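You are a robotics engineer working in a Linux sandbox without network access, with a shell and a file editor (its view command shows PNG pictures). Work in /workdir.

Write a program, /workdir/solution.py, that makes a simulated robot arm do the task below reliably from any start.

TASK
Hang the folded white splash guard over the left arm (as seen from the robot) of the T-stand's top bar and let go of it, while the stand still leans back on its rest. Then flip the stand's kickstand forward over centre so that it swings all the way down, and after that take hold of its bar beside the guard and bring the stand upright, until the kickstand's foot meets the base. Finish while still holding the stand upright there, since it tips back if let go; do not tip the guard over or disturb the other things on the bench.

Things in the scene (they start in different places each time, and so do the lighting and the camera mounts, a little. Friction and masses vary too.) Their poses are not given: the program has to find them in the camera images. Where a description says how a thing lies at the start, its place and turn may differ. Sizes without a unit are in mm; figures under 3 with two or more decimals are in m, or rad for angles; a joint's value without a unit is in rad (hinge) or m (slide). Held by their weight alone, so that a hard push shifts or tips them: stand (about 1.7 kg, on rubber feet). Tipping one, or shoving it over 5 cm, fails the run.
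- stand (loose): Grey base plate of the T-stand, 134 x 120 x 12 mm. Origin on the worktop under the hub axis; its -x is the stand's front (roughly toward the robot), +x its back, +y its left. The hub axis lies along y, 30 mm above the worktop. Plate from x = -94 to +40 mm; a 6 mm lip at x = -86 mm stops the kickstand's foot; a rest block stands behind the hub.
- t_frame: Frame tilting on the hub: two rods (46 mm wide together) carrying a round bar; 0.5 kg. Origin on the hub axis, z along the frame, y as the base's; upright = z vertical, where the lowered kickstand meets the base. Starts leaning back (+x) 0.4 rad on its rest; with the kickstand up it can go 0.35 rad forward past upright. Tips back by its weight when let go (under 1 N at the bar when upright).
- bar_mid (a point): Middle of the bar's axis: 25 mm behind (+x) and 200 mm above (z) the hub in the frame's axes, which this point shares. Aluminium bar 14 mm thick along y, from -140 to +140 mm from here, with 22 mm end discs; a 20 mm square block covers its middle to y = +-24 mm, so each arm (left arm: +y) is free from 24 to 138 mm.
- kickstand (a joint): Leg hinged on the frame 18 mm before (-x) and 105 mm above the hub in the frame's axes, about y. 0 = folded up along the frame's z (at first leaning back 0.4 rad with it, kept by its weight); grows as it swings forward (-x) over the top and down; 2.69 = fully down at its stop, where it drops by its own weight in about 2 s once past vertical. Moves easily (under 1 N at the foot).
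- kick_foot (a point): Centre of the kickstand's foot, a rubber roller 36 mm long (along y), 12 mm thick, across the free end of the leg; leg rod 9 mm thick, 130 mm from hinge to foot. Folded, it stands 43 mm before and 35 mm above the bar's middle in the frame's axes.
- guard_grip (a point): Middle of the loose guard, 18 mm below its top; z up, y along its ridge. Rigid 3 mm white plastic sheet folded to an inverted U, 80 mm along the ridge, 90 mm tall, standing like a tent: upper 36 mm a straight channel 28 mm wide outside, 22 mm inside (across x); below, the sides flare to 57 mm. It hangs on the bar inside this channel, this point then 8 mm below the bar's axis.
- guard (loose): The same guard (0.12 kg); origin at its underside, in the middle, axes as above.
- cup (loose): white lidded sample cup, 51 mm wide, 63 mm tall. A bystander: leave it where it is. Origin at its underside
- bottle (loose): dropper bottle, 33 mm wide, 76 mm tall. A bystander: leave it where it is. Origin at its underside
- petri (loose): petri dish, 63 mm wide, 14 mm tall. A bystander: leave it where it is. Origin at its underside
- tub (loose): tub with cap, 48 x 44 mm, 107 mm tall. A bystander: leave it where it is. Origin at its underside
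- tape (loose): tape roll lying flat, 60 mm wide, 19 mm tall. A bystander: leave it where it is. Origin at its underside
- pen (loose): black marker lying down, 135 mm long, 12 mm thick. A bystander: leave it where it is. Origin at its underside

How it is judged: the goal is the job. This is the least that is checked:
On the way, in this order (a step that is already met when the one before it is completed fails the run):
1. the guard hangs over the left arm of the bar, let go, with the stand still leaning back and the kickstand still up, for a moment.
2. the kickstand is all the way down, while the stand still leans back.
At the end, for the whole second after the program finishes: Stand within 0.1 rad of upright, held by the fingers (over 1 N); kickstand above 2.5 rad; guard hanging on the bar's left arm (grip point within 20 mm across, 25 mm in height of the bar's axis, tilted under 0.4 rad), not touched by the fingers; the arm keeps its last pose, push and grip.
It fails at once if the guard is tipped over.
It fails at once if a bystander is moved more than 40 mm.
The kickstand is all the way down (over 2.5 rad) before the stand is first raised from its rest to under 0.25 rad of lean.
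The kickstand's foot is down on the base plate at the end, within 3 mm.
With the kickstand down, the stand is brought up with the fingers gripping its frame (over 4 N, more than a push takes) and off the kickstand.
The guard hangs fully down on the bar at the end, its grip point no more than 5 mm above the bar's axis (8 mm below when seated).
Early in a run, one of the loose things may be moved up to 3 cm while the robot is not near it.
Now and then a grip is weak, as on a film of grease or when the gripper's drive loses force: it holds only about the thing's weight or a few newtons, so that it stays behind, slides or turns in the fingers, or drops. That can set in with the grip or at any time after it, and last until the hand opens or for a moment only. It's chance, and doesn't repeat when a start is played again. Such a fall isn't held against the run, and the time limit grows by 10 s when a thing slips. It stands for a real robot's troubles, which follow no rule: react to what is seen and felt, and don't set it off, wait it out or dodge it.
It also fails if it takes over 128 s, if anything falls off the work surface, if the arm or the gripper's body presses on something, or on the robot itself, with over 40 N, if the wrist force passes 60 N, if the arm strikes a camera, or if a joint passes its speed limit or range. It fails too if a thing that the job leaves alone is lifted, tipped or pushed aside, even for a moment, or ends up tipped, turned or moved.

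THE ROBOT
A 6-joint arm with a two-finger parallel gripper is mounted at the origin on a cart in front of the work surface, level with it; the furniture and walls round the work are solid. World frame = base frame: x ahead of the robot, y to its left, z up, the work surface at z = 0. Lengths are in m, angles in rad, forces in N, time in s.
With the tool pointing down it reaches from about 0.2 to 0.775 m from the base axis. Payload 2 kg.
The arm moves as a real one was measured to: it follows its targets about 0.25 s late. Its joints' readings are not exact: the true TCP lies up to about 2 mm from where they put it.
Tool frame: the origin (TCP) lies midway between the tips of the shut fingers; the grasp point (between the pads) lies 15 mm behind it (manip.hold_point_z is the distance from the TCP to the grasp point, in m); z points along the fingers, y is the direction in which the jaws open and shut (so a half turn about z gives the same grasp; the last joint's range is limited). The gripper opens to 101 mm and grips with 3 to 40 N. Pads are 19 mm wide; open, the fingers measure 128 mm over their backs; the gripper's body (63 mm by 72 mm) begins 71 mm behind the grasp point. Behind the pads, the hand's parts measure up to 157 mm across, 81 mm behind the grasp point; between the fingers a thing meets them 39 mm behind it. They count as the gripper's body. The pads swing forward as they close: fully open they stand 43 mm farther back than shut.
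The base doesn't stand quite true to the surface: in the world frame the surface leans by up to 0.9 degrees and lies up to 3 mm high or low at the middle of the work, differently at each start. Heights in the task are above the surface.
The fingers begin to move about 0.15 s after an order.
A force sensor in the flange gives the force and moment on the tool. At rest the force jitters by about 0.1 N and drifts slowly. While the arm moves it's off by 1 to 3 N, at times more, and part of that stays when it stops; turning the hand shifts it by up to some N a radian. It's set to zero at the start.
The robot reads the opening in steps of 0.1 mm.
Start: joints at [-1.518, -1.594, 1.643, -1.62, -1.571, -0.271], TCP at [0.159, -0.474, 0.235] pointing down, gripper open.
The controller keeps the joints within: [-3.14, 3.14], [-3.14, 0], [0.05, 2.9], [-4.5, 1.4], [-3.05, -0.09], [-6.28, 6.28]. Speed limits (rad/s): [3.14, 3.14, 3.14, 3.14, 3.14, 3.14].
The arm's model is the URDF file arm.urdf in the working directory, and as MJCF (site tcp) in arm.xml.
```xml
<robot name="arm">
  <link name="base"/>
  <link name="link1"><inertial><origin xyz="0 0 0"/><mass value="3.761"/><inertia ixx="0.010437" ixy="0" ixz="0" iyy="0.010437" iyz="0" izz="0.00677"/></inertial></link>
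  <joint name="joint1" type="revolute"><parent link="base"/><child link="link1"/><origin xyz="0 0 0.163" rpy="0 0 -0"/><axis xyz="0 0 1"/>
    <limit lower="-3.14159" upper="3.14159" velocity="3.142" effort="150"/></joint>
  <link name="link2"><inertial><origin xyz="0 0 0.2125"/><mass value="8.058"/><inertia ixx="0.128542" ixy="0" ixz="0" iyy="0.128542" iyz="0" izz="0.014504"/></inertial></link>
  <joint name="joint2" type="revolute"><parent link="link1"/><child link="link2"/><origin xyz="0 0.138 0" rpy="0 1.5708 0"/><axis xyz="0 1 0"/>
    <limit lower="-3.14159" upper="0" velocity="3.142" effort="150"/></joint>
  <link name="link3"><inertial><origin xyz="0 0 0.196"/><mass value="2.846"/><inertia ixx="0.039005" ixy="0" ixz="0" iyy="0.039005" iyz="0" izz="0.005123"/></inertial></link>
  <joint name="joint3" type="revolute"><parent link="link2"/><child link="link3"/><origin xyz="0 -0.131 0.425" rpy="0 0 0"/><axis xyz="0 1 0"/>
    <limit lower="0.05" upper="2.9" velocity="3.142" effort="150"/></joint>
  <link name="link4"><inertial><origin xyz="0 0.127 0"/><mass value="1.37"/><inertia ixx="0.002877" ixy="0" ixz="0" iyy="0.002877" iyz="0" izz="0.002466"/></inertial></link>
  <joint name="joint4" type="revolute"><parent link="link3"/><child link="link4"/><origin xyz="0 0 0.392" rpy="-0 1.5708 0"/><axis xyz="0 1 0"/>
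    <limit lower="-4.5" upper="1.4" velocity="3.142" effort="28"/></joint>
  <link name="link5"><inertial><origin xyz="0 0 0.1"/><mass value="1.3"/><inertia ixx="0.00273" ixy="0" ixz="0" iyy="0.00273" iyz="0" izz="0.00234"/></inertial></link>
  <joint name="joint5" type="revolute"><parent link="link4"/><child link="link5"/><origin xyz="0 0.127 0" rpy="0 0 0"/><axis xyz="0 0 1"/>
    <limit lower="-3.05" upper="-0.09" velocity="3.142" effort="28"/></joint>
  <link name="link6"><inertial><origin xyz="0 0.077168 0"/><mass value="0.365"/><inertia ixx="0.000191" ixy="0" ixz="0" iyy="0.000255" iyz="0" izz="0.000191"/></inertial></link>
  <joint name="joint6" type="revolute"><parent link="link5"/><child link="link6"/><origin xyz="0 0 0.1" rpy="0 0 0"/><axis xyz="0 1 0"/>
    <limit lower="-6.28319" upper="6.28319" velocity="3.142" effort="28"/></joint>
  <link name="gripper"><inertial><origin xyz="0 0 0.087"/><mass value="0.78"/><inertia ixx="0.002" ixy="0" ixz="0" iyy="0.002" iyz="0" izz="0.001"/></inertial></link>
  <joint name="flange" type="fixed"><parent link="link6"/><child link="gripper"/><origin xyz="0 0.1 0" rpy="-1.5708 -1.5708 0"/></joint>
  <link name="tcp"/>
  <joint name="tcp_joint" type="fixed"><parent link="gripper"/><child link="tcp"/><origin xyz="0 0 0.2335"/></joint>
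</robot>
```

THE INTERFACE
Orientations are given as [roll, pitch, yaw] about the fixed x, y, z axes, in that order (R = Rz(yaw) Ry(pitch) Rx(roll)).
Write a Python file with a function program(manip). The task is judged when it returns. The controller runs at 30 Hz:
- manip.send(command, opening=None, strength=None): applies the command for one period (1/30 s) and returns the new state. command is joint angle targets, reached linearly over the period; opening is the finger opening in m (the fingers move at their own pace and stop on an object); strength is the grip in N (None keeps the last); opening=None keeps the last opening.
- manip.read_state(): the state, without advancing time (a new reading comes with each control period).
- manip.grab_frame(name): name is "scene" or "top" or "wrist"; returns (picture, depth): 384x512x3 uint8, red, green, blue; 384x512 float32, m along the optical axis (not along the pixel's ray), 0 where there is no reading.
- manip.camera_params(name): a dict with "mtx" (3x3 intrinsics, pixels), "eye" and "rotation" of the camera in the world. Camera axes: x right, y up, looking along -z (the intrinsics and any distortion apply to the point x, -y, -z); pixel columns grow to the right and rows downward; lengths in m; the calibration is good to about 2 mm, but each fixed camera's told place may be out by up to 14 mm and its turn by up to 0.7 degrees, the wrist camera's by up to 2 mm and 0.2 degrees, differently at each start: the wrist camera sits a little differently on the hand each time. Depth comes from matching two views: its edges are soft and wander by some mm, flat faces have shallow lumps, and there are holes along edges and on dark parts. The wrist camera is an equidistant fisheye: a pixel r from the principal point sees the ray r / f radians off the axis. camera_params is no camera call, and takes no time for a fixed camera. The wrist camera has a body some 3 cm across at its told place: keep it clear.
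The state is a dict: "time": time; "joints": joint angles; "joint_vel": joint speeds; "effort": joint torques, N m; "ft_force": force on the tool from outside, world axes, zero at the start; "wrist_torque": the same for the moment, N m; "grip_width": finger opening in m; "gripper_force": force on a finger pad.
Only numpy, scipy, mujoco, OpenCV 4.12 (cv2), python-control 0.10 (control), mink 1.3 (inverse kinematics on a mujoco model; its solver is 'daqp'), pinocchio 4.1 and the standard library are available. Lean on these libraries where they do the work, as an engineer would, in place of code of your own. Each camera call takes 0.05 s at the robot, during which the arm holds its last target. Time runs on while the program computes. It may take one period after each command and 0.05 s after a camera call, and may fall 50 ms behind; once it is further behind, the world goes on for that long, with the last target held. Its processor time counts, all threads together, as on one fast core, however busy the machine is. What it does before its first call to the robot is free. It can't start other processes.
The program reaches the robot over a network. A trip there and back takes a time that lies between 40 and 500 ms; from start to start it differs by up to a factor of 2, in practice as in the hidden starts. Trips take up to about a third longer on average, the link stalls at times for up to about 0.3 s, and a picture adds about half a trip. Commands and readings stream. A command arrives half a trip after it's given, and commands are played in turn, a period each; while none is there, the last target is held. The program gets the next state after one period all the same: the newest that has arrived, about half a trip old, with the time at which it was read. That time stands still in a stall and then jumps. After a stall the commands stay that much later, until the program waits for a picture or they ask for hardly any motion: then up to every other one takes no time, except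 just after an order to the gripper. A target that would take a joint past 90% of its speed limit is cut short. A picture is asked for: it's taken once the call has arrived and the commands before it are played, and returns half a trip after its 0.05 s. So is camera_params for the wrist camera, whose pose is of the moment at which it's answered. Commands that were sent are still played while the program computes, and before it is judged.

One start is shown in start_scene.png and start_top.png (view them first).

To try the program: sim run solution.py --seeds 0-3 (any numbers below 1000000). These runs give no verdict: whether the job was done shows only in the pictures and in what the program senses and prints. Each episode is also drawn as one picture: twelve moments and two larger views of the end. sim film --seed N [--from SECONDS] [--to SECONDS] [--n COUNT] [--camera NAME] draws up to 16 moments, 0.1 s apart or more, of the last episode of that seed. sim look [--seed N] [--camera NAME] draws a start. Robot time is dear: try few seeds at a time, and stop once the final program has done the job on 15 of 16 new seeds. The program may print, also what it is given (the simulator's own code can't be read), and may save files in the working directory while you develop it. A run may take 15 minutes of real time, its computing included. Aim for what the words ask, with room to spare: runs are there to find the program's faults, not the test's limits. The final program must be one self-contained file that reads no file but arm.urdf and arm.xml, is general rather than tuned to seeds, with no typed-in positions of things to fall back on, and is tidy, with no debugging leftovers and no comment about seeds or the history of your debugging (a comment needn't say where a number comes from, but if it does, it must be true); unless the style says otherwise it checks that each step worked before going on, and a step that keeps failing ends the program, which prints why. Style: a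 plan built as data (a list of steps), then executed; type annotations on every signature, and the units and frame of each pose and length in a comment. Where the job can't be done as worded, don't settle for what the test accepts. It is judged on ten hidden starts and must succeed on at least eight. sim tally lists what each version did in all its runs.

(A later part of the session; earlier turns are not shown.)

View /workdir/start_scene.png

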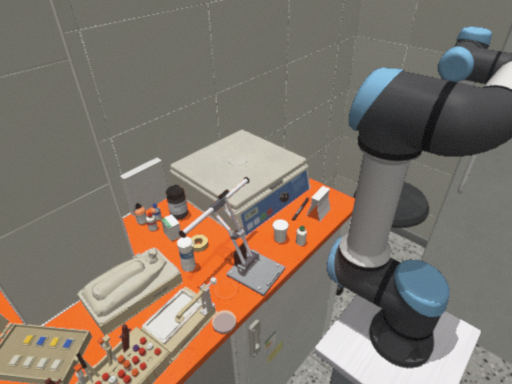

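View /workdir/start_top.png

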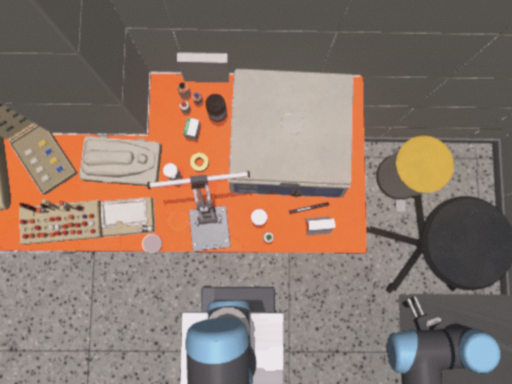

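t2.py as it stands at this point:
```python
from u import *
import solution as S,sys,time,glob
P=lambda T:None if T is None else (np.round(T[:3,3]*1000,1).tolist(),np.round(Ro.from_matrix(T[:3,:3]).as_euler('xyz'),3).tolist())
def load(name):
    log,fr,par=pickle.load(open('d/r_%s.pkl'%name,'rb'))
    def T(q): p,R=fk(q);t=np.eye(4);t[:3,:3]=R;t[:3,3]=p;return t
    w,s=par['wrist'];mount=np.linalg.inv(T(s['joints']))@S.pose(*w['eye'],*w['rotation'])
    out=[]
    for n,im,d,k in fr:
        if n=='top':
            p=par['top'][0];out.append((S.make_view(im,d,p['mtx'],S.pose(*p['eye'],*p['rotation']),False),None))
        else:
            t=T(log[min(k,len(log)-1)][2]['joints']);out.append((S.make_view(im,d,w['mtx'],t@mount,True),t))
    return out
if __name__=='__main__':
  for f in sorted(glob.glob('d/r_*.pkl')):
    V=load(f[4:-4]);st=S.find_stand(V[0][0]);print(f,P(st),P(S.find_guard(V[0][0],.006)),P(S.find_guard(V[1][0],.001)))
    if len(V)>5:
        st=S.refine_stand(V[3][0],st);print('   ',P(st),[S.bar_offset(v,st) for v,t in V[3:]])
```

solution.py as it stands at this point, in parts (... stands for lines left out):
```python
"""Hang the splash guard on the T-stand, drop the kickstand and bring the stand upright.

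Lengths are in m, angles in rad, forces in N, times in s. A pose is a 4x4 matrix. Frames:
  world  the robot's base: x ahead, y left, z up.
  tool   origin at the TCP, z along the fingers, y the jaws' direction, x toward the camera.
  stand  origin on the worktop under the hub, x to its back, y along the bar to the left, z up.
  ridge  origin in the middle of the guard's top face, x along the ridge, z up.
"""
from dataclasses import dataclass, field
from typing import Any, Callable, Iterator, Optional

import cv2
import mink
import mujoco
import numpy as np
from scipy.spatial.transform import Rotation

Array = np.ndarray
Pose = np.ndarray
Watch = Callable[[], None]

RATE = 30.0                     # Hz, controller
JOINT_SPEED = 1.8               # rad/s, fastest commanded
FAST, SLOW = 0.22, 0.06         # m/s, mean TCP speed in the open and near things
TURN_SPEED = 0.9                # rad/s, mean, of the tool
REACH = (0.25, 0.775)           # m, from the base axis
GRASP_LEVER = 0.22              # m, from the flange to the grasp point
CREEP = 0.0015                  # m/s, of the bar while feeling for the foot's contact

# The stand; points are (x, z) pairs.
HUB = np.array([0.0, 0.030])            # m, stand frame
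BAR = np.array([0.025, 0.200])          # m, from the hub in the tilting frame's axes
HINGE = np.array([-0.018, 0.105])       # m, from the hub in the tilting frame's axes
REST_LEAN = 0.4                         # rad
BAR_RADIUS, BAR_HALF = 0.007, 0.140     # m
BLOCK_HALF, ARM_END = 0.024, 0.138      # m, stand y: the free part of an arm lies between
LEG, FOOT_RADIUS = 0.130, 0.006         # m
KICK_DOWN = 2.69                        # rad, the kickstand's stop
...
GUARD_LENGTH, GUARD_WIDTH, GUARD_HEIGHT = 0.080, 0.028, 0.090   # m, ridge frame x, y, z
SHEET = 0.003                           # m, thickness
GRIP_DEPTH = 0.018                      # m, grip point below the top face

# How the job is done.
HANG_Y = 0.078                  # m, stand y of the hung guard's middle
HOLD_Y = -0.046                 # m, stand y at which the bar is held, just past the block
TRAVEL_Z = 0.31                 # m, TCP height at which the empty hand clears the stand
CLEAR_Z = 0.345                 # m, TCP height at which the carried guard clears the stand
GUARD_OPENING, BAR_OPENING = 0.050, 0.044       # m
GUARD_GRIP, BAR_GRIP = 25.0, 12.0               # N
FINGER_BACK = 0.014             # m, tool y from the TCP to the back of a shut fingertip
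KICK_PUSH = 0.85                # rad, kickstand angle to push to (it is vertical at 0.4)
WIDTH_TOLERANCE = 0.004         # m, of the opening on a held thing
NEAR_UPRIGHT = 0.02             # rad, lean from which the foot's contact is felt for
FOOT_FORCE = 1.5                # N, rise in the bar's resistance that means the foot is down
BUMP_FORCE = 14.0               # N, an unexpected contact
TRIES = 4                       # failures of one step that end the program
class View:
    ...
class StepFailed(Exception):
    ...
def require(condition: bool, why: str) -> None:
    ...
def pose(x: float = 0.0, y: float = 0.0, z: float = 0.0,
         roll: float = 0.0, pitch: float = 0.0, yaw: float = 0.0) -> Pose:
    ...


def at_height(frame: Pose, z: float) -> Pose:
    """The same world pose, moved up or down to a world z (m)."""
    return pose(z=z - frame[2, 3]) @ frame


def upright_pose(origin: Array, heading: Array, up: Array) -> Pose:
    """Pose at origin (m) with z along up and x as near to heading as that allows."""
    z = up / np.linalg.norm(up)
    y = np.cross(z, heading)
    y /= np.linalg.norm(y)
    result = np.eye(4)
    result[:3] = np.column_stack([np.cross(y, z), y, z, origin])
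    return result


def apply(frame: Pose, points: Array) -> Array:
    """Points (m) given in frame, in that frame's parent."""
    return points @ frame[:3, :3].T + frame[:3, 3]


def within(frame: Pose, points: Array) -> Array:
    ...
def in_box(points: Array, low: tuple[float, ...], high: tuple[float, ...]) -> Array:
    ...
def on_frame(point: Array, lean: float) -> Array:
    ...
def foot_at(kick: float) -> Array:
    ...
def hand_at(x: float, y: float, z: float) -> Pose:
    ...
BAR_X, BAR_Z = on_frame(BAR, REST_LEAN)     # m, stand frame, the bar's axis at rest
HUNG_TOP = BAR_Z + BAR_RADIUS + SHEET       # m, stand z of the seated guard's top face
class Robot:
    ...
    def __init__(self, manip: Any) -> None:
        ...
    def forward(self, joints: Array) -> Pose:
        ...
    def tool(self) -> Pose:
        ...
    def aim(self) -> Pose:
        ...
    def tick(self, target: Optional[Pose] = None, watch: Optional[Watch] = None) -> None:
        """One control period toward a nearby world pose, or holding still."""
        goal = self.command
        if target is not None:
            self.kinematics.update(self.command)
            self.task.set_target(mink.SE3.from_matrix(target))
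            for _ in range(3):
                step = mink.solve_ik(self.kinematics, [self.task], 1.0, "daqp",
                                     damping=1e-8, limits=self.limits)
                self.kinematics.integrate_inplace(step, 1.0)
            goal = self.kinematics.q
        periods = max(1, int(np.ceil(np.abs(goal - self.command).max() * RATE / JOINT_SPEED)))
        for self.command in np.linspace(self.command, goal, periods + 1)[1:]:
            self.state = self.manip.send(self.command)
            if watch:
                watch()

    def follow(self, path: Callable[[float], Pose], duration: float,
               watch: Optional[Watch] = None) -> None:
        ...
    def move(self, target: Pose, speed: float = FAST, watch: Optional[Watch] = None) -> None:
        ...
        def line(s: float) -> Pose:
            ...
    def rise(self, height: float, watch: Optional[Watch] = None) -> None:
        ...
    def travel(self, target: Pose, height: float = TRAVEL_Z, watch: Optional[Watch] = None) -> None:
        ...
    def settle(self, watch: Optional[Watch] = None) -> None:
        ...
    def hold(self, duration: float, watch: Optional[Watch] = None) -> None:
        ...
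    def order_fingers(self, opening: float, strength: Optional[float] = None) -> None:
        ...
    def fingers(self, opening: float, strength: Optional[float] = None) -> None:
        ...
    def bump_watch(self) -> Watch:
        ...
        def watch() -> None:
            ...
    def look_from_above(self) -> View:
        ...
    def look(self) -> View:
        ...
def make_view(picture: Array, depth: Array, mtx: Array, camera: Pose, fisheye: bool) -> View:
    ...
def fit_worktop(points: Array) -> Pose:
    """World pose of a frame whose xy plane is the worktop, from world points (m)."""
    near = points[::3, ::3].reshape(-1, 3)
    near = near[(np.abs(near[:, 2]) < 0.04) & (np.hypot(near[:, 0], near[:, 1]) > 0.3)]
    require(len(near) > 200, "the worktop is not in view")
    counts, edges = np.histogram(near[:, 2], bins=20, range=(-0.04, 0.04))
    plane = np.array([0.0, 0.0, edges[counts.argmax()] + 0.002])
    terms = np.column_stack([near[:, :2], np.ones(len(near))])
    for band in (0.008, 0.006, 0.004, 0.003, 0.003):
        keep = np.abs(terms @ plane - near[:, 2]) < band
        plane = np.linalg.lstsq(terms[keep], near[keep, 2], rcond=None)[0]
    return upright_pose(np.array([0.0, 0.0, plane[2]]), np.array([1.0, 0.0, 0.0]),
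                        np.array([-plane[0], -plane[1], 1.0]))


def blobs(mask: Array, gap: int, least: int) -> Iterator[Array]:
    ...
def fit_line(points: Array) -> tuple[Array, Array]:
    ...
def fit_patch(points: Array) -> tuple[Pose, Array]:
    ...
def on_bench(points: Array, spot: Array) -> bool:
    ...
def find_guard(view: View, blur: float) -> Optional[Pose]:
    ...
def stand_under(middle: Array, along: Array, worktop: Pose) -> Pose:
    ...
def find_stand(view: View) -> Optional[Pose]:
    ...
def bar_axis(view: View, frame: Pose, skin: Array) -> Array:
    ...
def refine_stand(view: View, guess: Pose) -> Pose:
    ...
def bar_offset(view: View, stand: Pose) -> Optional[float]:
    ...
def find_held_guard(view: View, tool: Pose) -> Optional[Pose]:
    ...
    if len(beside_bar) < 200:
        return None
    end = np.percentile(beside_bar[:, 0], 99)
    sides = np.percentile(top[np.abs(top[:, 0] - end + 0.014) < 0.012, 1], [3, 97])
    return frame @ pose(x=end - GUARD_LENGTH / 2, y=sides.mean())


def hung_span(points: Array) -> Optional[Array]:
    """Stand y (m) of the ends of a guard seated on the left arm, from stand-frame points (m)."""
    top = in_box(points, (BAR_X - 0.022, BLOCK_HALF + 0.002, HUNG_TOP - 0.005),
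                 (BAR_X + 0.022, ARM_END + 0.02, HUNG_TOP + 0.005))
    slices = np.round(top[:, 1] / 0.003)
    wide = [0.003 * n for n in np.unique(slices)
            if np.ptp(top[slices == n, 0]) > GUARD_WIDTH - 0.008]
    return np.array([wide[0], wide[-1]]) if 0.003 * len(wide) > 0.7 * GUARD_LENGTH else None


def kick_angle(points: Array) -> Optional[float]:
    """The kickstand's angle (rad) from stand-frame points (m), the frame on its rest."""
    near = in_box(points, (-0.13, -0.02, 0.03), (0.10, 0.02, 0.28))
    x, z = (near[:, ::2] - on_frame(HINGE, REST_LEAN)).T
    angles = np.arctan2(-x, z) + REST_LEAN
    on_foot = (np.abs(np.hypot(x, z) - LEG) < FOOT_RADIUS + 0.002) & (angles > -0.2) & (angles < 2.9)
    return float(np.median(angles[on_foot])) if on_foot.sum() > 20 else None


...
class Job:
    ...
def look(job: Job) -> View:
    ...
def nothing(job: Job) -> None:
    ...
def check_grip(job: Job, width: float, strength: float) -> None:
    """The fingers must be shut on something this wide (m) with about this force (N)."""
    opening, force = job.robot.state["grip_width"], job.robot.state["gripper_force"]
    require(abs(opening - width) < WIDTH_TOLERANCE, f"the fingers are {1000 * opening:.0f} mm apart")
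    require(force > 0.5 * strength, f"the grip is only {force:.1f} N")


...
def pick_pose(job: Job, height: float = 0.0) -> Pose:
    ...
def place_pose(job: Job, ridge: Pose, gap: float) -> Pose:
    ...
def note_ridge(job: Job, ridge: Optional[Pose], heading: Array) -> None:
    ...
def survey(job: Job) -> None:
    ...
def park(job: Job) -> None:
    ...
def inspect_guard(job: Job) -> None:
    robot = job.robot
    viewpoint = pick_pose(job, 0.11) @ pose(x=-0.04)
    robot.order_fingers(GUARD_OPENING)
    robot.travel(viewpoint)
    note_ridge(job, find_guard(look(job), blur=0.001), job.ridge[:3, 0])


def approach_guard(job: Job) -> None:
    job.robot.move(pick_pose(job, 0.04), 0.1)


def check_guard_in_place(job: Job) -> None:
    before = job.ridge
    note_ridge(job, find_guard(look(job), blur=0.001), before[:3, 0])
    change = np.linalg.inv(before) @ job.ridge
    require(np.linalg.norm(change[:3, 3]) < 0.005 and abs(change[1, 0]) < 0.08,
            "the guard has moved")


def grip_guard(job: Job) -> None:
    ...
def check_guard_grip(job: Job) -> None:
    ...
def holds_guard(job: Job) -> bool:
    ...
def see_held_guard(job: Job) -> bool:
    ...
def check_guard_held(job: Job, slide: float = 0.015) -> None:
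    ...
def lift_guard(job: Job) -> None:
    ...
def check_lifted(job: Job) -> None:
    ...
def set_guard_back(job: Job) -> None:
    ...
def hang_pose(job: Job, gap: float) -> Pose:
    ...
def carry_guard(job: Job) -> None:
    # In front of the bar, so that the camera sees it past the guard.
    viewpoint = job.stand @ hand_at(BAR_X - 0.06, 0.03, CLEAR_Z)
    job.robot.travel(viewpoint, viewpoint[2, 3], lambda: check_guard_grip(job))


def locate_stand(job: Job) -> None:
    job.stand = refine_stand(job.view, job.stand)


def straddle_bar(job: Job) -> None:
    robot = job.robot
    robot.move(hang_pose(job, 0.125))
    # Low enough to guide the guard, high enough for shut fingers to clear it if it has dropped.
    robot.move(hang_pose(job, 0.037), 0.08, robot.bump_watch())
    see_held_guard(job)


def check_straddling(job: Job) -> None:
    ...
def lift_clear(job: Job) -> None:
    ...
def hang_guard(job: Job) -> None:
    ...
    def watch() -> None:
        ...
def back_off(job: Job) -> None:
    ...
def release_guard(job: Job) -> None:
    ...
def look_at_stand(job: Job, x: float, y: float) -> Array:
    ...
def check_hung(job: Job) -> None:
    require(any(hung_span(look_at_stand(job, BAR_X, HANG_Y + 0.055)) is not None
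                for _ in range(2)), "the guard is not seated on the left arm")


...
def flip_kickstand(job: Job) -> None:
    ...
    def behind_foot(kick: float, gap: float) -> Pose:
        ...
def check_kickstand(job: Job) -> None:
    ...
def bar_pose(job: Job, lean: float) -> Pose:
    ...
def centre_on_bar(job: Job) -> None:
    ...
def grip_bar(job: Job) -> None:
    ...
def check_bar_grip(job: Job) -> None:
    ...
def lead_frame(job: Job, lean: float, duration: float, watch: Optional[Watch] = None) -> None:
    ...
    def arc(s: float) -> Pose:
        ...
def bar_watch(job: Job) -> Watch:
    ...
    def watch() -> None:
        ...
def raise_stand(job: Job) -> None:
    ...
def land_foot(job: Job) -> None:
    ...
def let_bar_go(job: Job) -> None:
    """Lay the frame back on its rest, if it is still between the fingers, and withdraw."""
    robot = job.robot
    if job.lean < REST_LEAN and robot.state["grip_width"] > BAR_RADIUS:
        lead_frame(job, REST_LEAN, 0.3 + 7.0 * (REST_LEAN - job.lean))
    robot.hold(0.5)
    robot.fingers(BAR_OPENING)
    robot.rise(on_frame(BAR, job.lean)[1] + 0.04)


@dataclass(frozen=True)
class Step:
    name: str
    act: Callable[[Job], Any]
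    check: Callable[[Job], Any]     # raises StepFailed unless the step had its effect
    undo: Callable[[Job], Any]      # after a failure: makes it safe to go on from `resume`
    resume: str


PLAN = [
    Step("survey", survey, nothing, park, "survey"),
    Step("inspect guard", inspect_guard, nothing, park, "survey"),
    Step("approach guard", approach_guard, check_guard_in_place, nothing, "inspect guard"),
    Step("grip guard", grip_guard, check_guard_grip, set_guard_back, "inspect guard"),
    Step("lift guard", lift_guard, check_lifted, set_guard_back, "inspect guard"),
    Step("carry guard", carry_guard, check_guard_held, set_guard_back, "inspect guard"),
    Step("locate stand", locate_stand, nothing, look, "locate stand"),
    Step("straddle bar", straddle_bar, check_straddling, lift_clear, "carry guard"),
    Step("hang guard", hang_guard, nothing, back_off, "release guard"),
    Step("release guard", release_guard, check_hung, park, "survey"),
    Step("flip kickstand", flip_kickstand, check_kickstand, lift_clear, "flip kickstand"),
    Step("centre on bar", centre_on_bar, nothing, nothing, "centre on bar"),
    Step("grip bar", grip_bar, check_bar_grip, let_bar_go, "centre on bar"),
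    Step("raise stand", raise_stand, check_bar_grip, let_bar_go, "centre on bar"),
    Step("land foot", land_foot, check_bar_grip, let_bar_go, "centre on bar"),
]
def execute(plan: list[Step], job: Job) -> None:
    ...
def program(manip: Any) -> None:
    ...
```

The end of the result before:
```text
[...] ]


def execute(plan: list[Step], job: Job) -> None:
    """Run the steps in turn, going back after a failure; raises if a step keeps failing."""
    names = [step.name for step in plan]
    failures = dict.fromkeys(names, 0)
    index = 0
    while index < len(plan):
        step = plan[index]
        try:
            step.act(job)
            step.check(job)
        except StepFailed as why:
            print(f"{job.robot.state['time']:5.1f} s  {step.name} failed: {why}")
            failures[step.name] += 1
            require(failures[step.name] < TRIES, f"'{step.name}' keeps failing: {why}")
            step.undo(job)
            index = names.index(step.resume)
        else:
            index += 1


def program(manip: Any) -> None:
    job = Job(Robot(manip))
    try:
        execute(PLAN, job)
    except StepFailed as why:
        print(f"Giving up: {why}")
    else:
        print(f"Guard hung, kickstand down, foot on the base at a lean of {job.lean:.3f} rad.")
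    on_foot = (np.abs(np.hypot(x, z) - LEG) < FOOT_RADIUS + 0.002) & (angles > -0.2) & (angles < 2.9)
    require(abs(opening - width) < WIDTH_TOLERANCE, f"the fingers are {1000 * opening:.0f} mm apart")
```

```bash
cd /workdir; python - <<'E'
s=open('solution.py').read()
def rep(a,b,new):
    global s
    i=s.index(a); j=s.index(b,i); s=s[:i]+new+s[j:]
def sub(a,b):
    global s
    assert s.count(a)==1,(a,s.count(a)); s=s.replace(a,b)
sub('''        for self.command in np.linspace(self.command, goal, periods + 1)[1:]:
            self.state = self.manip.send(self.command)
''','''        for command in np.linspace(self.command, goal, periods + 1)[1:]:
            self.command, self.state = command, self.manip.send(command)
''')
sub('"""One control period toward a nearby world pose, or holding still."""','"""Step to a nearby world pose, or hold still: one period, more if a joint needs it."""')
rep('def hung_span(','def kick_angle','''def guard_hangs(points: Array) -> bool:
    """Whether stand-frame points (m) show the guard's top at its seated height on the left arm."""
    top = in_box(points, (BAR_X - 0.022, BLOCK_HALF + 0.002, HUNG_TOP - 0.005),
                 (BAR_X + 0.022, ARM_END, HUNG_TOP + 0.005))
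    thickness = 0.003                           # m, of a slice across the bar
    slices = np.round(top[:, 1] / thickness)
    wider_than_bar = sum(np.ptp(top[slices == n, 0]) > GUARD_WIDTH - 0.008
                         for n in np.unique(slices))
    return wider_than_bar * thickness > 0.7 * GUARD_LENGTH


''')
sub('''    require(any(hung_span(look_at_stand(job, BAR_X, HANG_Y + 0.055)) is not None
                for _ in range(2)), "the guard is not seated on the left arm")''','''    require(any(guard_hangs(look_at_stand(job, BAR_X, HANG_Y + 0.055)) for _ in range(3)),
            "the guard is not seated on the left arm")''')
sub('''    on_foot = (np.abs(np.hypot(x, z) - LEG) < FOOT_RADIUS + 0.002) & (angles > -0.2) & (angles < 2.9)
''','''    on_foot = np.abs(np.hypot(x, z) - LEG) < FOOT_RADIUS + 0.002
    on_foot &= (angles > -0.2) & (angles < KICK_DOWN + 0.2)
''')
sub('f"the fingers are {1000 * opening:.0f} mm apart"','f"the opening is {1000 * opening:.0f} mm"')
sub('def straddle_bar(','''def shift_viewpoint(job: Job) -> None:
    """Look again from where the guard and the fingers hide less of the bar."""
    job.robot.move(pose(*job.stand[:3, :3] @ (-0.012, 0.02, 0.0)) @ job.robot.aim())
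    look(job)


def straddle_bar(''')
sub('locate_stand, nothing, look,','locate_stand, nothing, shift_viewpoint,')
rep('def upright_pose(','def apply(','')
rep('    return upright_pose(','def blobs','''    return pose(z=plane[2], roll=np.arctan(plane[1]), pitch=-np.arctan(plane[0]))


''')
sub('''  ridge  origin in the middle of the guard's top face, x along the ridge, z up.
''','''  ridge  origin in the middle of the guard's top face, x along the ridge, z up.
  worktop  origin on the worktop's plane under the world's, axes as the world's but z normal to it.

The top camera gives rough poses and the wrist camera fine ones. PLAN, at the end, lists the
steps, each with its check and the way back from a failure.
''')
for n in ('world ','tool  ','stand ','ridge '): sub('\n  %s '%n,'\n  %s   '%n)
sub("# m, TCP height at which the empty","# m, TCP z (world or stand) where the empty")
sub("# m, TCP height at which the carried","# m, likewise, where the carried")
sub("# m, from the base axis","# m, world, from the base axis")
sub("# m, from the flange to","# m, tool z from the flange to")
sub('''    viewpoint = pick_pose(job, 0.11) @ pose(x=-0.04)
''','''    viewpoint = pick_pose(job, 0.11) @ pose(x=-0.04)    # world; the camera is over the guard
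''')
sub('''    # In front of the bar, so that the camera sees it past the guard.
''','''    # World pose in front of the bar, so that the camera sees it past the guard.
''')
sub('''def check_guard_in_place(job: Job) -> None:
''','''def check_guard_in_place(job: Job) -> None:
    """A last look, from just above: the guard may have been shifted since it was measured."""
''')
sub('''class Step:
    name''','''class Step:
    """One step of the plan; act and check raise StepFailed when it goes wrong."""
    name''')
sub("# raises StepFailed unless the step had its effect","# that the step had its effect")
sub("# A pose","# A pose") if False else None
sub("Lengths are in m, angles in rad, forces in N, times in s. A pose is a 4x4 matrix. Frames:","Lengths are in m, angles in rad, forces in N, times in s. A pose is a 4x4 matrix, and a bare\nnumber is in the frame of the pose or points it is used with. Frames:")
open('solution.py','w').write(s)
E
awk 'length>100' solution.py; head -16 solution.py; sed -i "s/'hung_span'/'guard_hangs'/" dbg_tail.py; python t2.py 2>&1 | head -5;  time sim run solution.py --seeds 100-107
```

```text
"""Hang the splash guard on the T-stand, drop the kickstand and bring the stand upright.

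Lengths are in m, angles in rad, forces in N, times in s. A pose is a 4x4 matrix, and a bare
number is in the frame of the pose or points it is used with. Frames:
  world    the robot's base: x ahead, y left, z up.
  tool     origin at the TCP, z along the fingers, y the jaws' direction, x toward the camera.
  stand    origin on the worktop under the hub, x to its back, y along the bar to the left, z up.
  ridge    origin in the middle of the guard's top face, x along the ridge, z up.
  worktop  origin on the worktop's plane under the world's, axes as the world's but z normal to it.

The top camera gives rough poses and the wrist camera fine ones. PLAN, at the end, lists the
steps, each with its check and the way back from a failure.
"""
from dataclasses import dataclass, field
from typing import Any, Callable, Iterator, Optional

d/r_349298.pkl ([463.4, -7.6, -11.5], [0.009, 0.0, -0.104]) ([413.3, -328.7, 71.2], [-0.009, 0.0, 3.067]) ([434.4, -344.6, 86.8], [0.011, -0.002, 0.057])
    ([459.8, -4.6, 1.2], [0.012, -0.0, -0.111]) [-0.0003777412420782472, -0.0013091483618724031, None, -0.0008659742645626967]
d/r_353525.pkl ([436.8, 29.4, 5.2], [-0.004, -0.008, 0.037]) ([414.3, -228.9, 93.1], [-0.008, 0.001, 1.243]) ([397.5, -217.4, 87.6], [-0.017, -0.009, 1.197])
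Traceback (most recent call last):
  File "/workdir/t2.py", line 19, in <module>
seed 100: ran (50.35 s, 0.25 s of it while the program computed)
  peaks (forces smoothed over 0.04 s; joint_speed as a share of its limit): {'wrist_N': 7.37, 'joint_speed': 0.42}
  printed:
    Guard hung, kickstand down, foot on the base at a lean of -0.021 rad.
seed 101: ran (51.13 s, 0.22 s of it while the program computed)
  peaks (forces smoothed over 0.04 s; joint_speed as a share of its limit): {'wrist_N': 7.34, 'joint_speed': 0.4}
  printed:
    Guard hung, kickstand down, foot on the base at a lean of -0.020 rad.
seed 102: ran (50.63 s, 0.21 s of it while the program computed)
  peaks (forces smoothed over 0.04 s; joint_speed as a share of its limit): {'wrist_N': 7.45, 'joint_speed': 0.44}
  printed:
    Guard hung, kickstand down, foot on the base at a lean of -0.019 rad.
seed 103: ran (49.13 s, 0.22 s of it while the program computed)
  peaks (forces smoothed over 0.04 s; joint_speed as a share of its limit): {'wrist_N': 6.41, 'joint_speed': 0.47}
  printed:
    Guard hung, kickstand down, foot on the base at a lean of -0.020 rad.
seed 104: ran (51.1 s, 0.17 s of it while the program computed)
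  peaks (forces smoothed over 0.04 s; joint_speed as a share of its limit): {'wrist_N': 7.3, 'joint_speed': 0.42}
  printed:
    Guard hung, kickstand down, foot on the base at a lean of -0.021 rad.
seed 105: ran (53.12 s)
  peaks (forces smoothed over 0.04 s; joint_speed as a share of its limit): {'wrist_N': 7.15, 'joint_speed': 0.5}
  printed:
    Guard hung, kickstand down, foot on the base at a lean of -0.021 rad.
seed 106: ran (52.14 s, 0.23 s of it while the program computed)
  peaks (forces smoothed over 0.04 s; joint_speed as a share of its limit): {'wrist_N': 8.18, 'joint_speed': 0.4}
  printed:
    Guard hung, kickstand down, foot on the base at a lean of -0.021 rad.
seed 107: ran (49.87 s)
  peaks (forces smoothed over 0.04 s; joint_speed as a share of its limit): {'wrist_N': 7.04, 'joint_speed': 0.43}
  printed:
    Guard hung, kickstand down, foot on the base at a lean of -0.020 rad.
seed 100 drawn, picture: /workdir/pics/film_22_100.png
seed 101 drawn, picture: /workdir/pics/film_22_101.png
seed 102 drawn, picture: /workdir/pics/film_22_102.png
seed 103 drawn, picture: /workdir/pics/film_22_103.png
seed 104 drawn, picture: /workdir/pics/film_22_104.png
seed 105 drawn, picture: /workdir/pics/film_22_105.png
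seed 106 drawn, picture: /workdir/pics/film_22_106.png
seed 107 drawn, picture: /workdir/pics/film_22_107.png
8 run

real	5m40.798s
user	0m0.057s
sys	0m0.033s
```

```bash
cd /workdir; sim run solution.py --seeds 108-115 | grep -v drawn; python -c "
import cv2,numpy as np,glob
fs=sorted(glob.glob('pics/film_*_1[01][0-9].png'),key=lambda f:f[-7:]);T=[]
for f in fs:
    i=cv2.imread(f); a=cv2.resize(i[490:640,960:1090],(260,300),interpolation=cv2.INTER_CUBIC); b=cv2.resize(i[790:1000,730:1040],(443,300)); c=i[740:1040,220:400]
    t=np.hstack([a,b,c]);cv2.putText(t,f[-7:-4],(5,25),0,.9,(0,255,255),2);T.append(t)
for k in (0,1): cv2.imwrite(f'm{k+3}.png',np.vstack([np.hstack(T[8*k+j:8*k+j+2]) for j in range(0,8,2)]))"
```

View /workdir/m3.png

View /workdir/m4.png

```text
seed 108: ran (53.77 s, 0.53 s of it while the program computed)
  peaks (forces smoothed over 0.04 s; joint_speed as a share of its limit): {'wrist_N': 8.58, 'joint_speed': 0.47}
  printed:
    Guard hung, kickstand down, foot on the base at a lean of -0.021 rad.
seed 109: ran (51.38 s, 0.06 s of it while the program computed)
  peaks (forces smoothed over 0.04 s; joint_speed as a share of its limit): {'wrist_N': 7.17, 'joint_speed': 0.4}
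  printed:
    Guard hung, kickstand down, foot on the base at a lean of -0.021 rad.
seed 110: ran (61.88 s, 0.08 s of it while the program computed)
  peaks (forces smoothed over 0.04 s; joint_speed as a share of its limit): {'wrist_N': 7.34, 'joint_speed': 0.34}
  printed:
     10.7 s  grip guard failed: the grip is only 2.8 N
    Guard hung, kickstand down, foot on the base at a lean of -0.021 rad.
seed 111: ran (49.73 s, 0.12 s of it while the program computed)
  peaks (forces smoothed over 0.04 s; joint_speed as a share of its limit): {'wrist_N': 6.79, 'joint_speed': 0.42}
  printed:
    Guard hung, kickstand down, foot on the base at a lean of -0.019 rad.
seed 112: ran (52.28 s)
  peaks (forces smoothed over 0.04 s; joint_speed as a share of its limit): {'wrist_N': 6.98, 'joint_speed': 0.4}
  printed:
    Guard hung, kickstand down, foot on the base at a lean of -0.021 rad.
seed 113: ran (49.88 s)
  peaks (forces smoothed over 0.04 s; joint_speed as a share of its limit): {'wrist_N': 7.2, 'joint_speed': 0.44}
  printed:
    Guard hung, kickstand down, foot on the base at a lean of -0.019 rad.
seed 114: ran (50.63 s, 0.06 s of it while the program computed)
  peaks (forces smoothed over 0.04 s; joint_speed as a share of its limit): {'wrist_N': 6.37, 'joint_speed': 0.39}
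  printed:
    Guard hung, kickstand down, foot on the base at a lean of -0.019 rad.
seed 115: ran (53.87 s, 0.18 s of it while the program computed)
  peaks (forces smoothed over 0.04 s; joint_speed as a share of its limit): {'wrist_N': 6.78, 'joint_speed': 0.44}
  printed:
    Guard hung, kickstand down, foot on the base at a lean of -0.021 rad.
8 run
```

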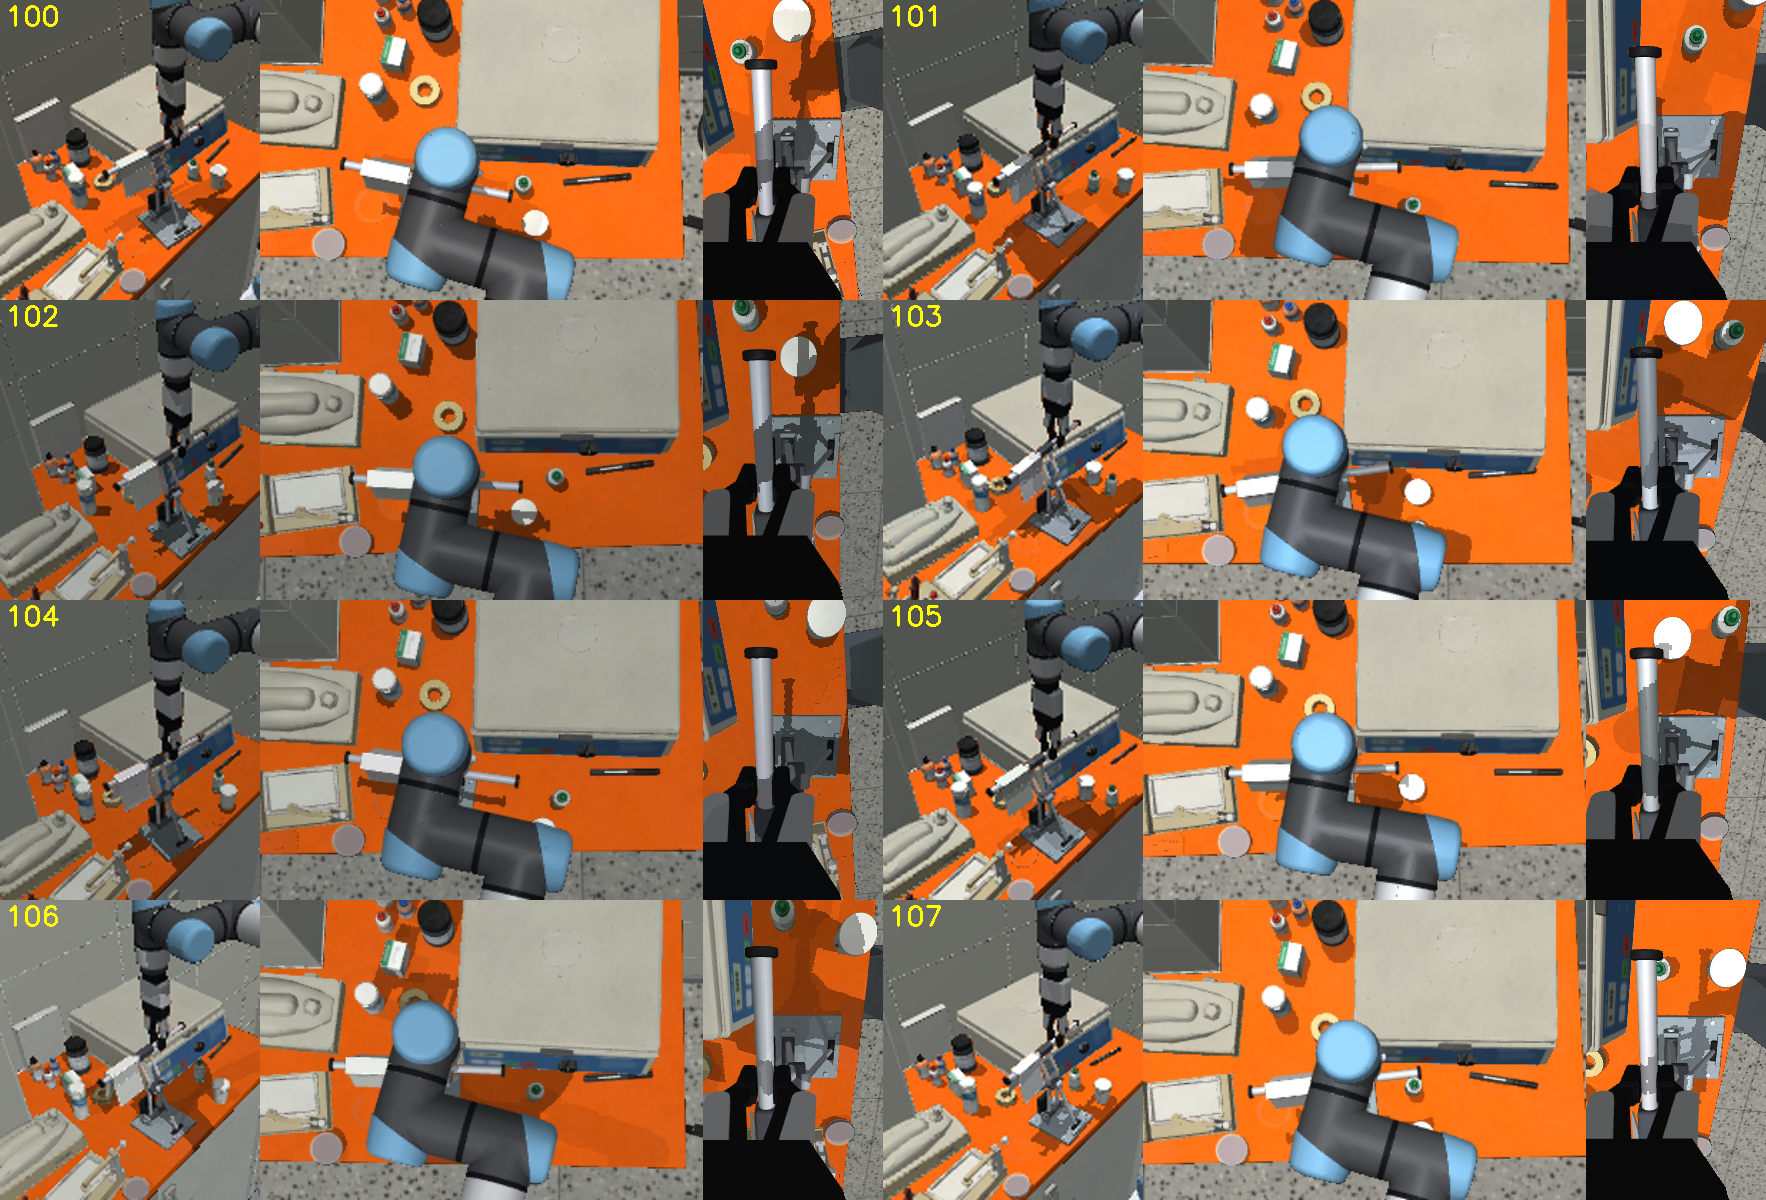

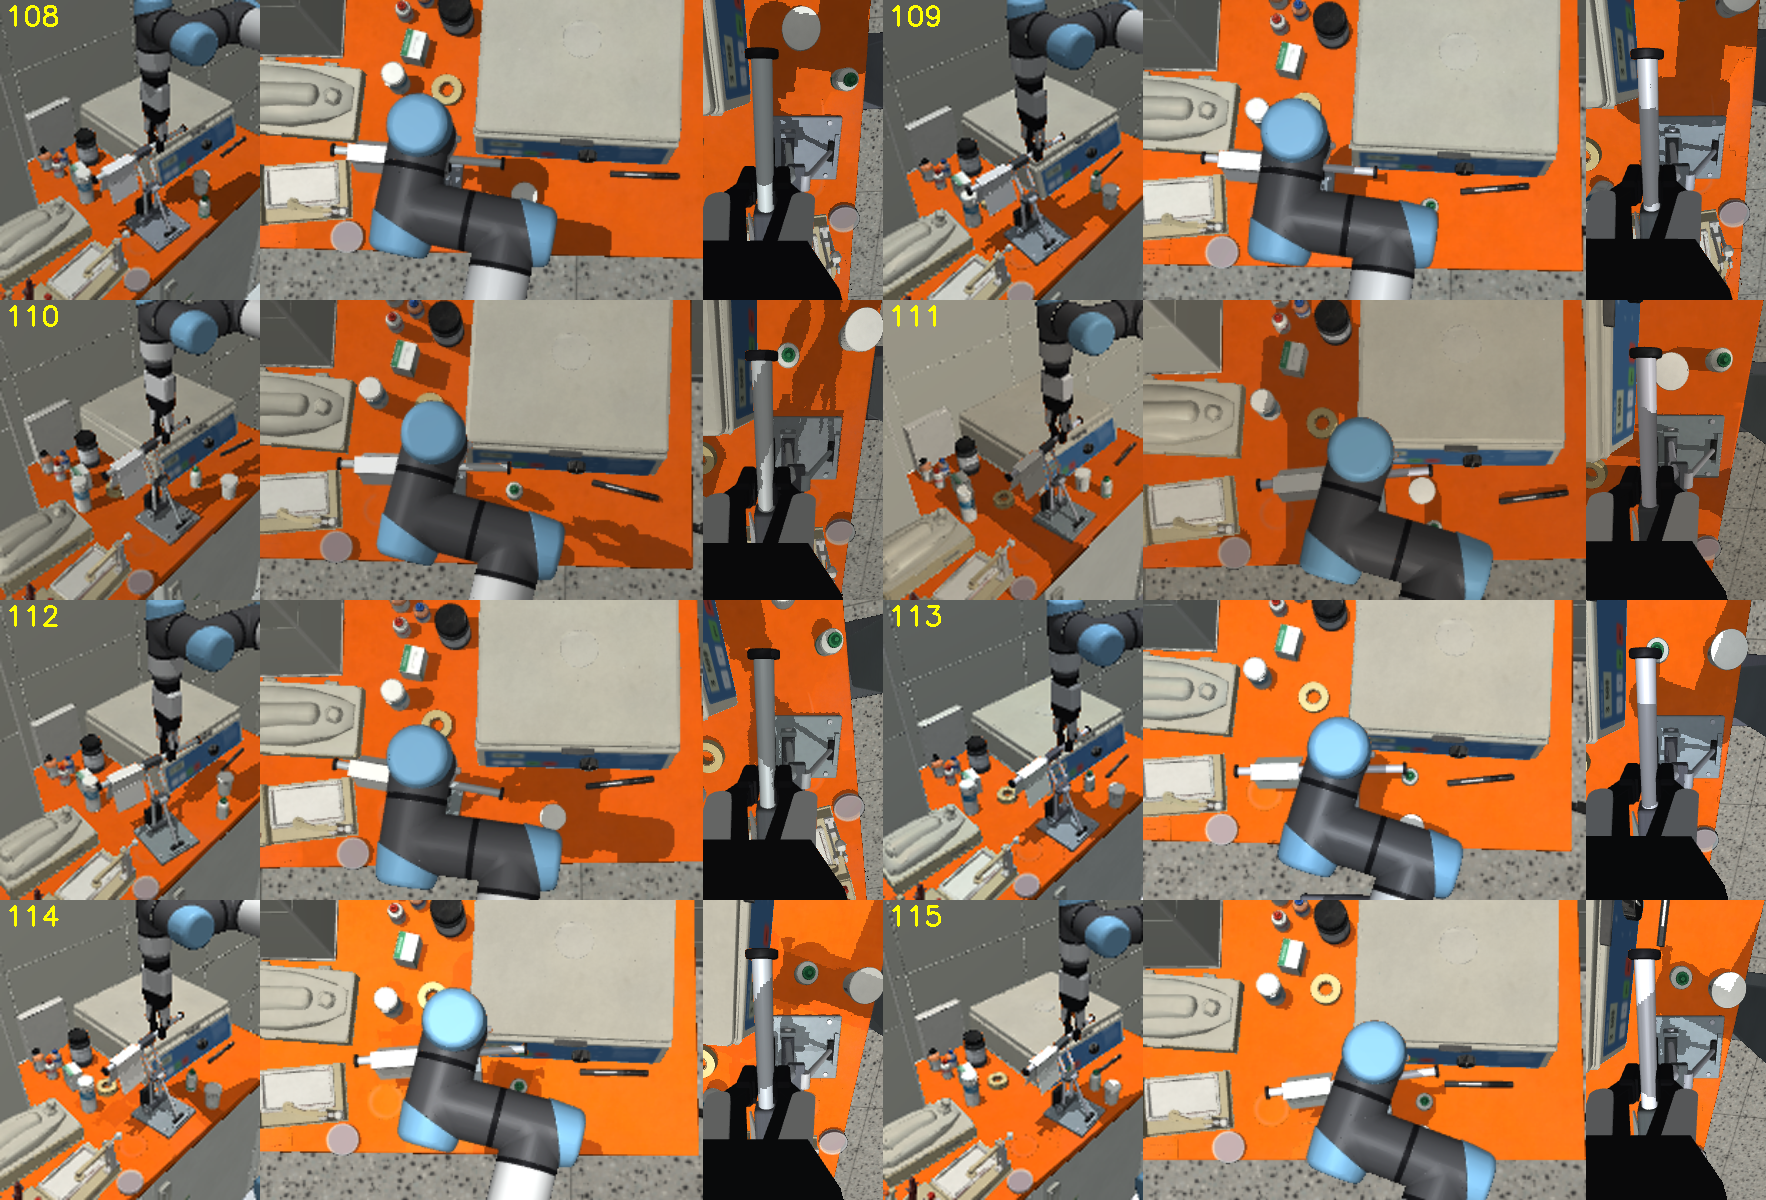

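```bash
cd /workdir; sim tally; mkdir -p dev; mv cap*.py dbg*.py t[0-9].py a1.py e.py u.py v.py m*.png A.txt B.txt d dev/; rm -rf __pycache__; ls; grep -niE "seed|debug|pickle" solution.py
```

```text
version 1, cap0.py: 1 runs, on seeds 1; peak wrist force 0 N, highest fall 0 mm, largest shift of a thing to be left alone 0 mm
version 2, cap1.py: 1 runs, on seeds 1; peak wrist force 1 N, highest fall 0 mm, largest shift of a thing to be left alone 0 mm
version 3, dbg.py: 1 runs, on seeds 1; peak wrist force 47 N, highest fall 0 mm, largest shift of a thing to be left alone 0 mm
version 4, dbg.py: 1 runs, on seeds 1; peak wrist force 11 N, highest fall 0 mm, largest shift of a thing to be left alone 0 mm
version 5, dbg.py: 4 runs, on seeds 2-5; peak wrist force 60 N, highest fall 0 mm, largest shift of a thing to be left alone 0 mm
version 6, dbg.py: 4 runs, on seeds 2-3,6-7; peak wrist force 7 N, highest fall 0 mm, largest shift of a thing to be left alone 0 mm
version 7, dbgB.py: 1 runs, on seeds 9; peak wrist force 8 N, highest fall 38 mm, largest shift of a thing to be left alone 0 mm
version 8, dbgA.py: 1 runs, on seeds 8; peak wrist force 7 N, highest fall 0 mm, largest shift of a thing to be left alone 0 mm
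version 9, solution.py as it stands: 16 runs, on seeds 100-115; peak wrist force 9 N, highest fall 0 mm, largest shift of a thing to be left alone 0 mm
arm.urdf
arm.xml
dev
pics
solution.py
start_scene.png
start_top.png
```

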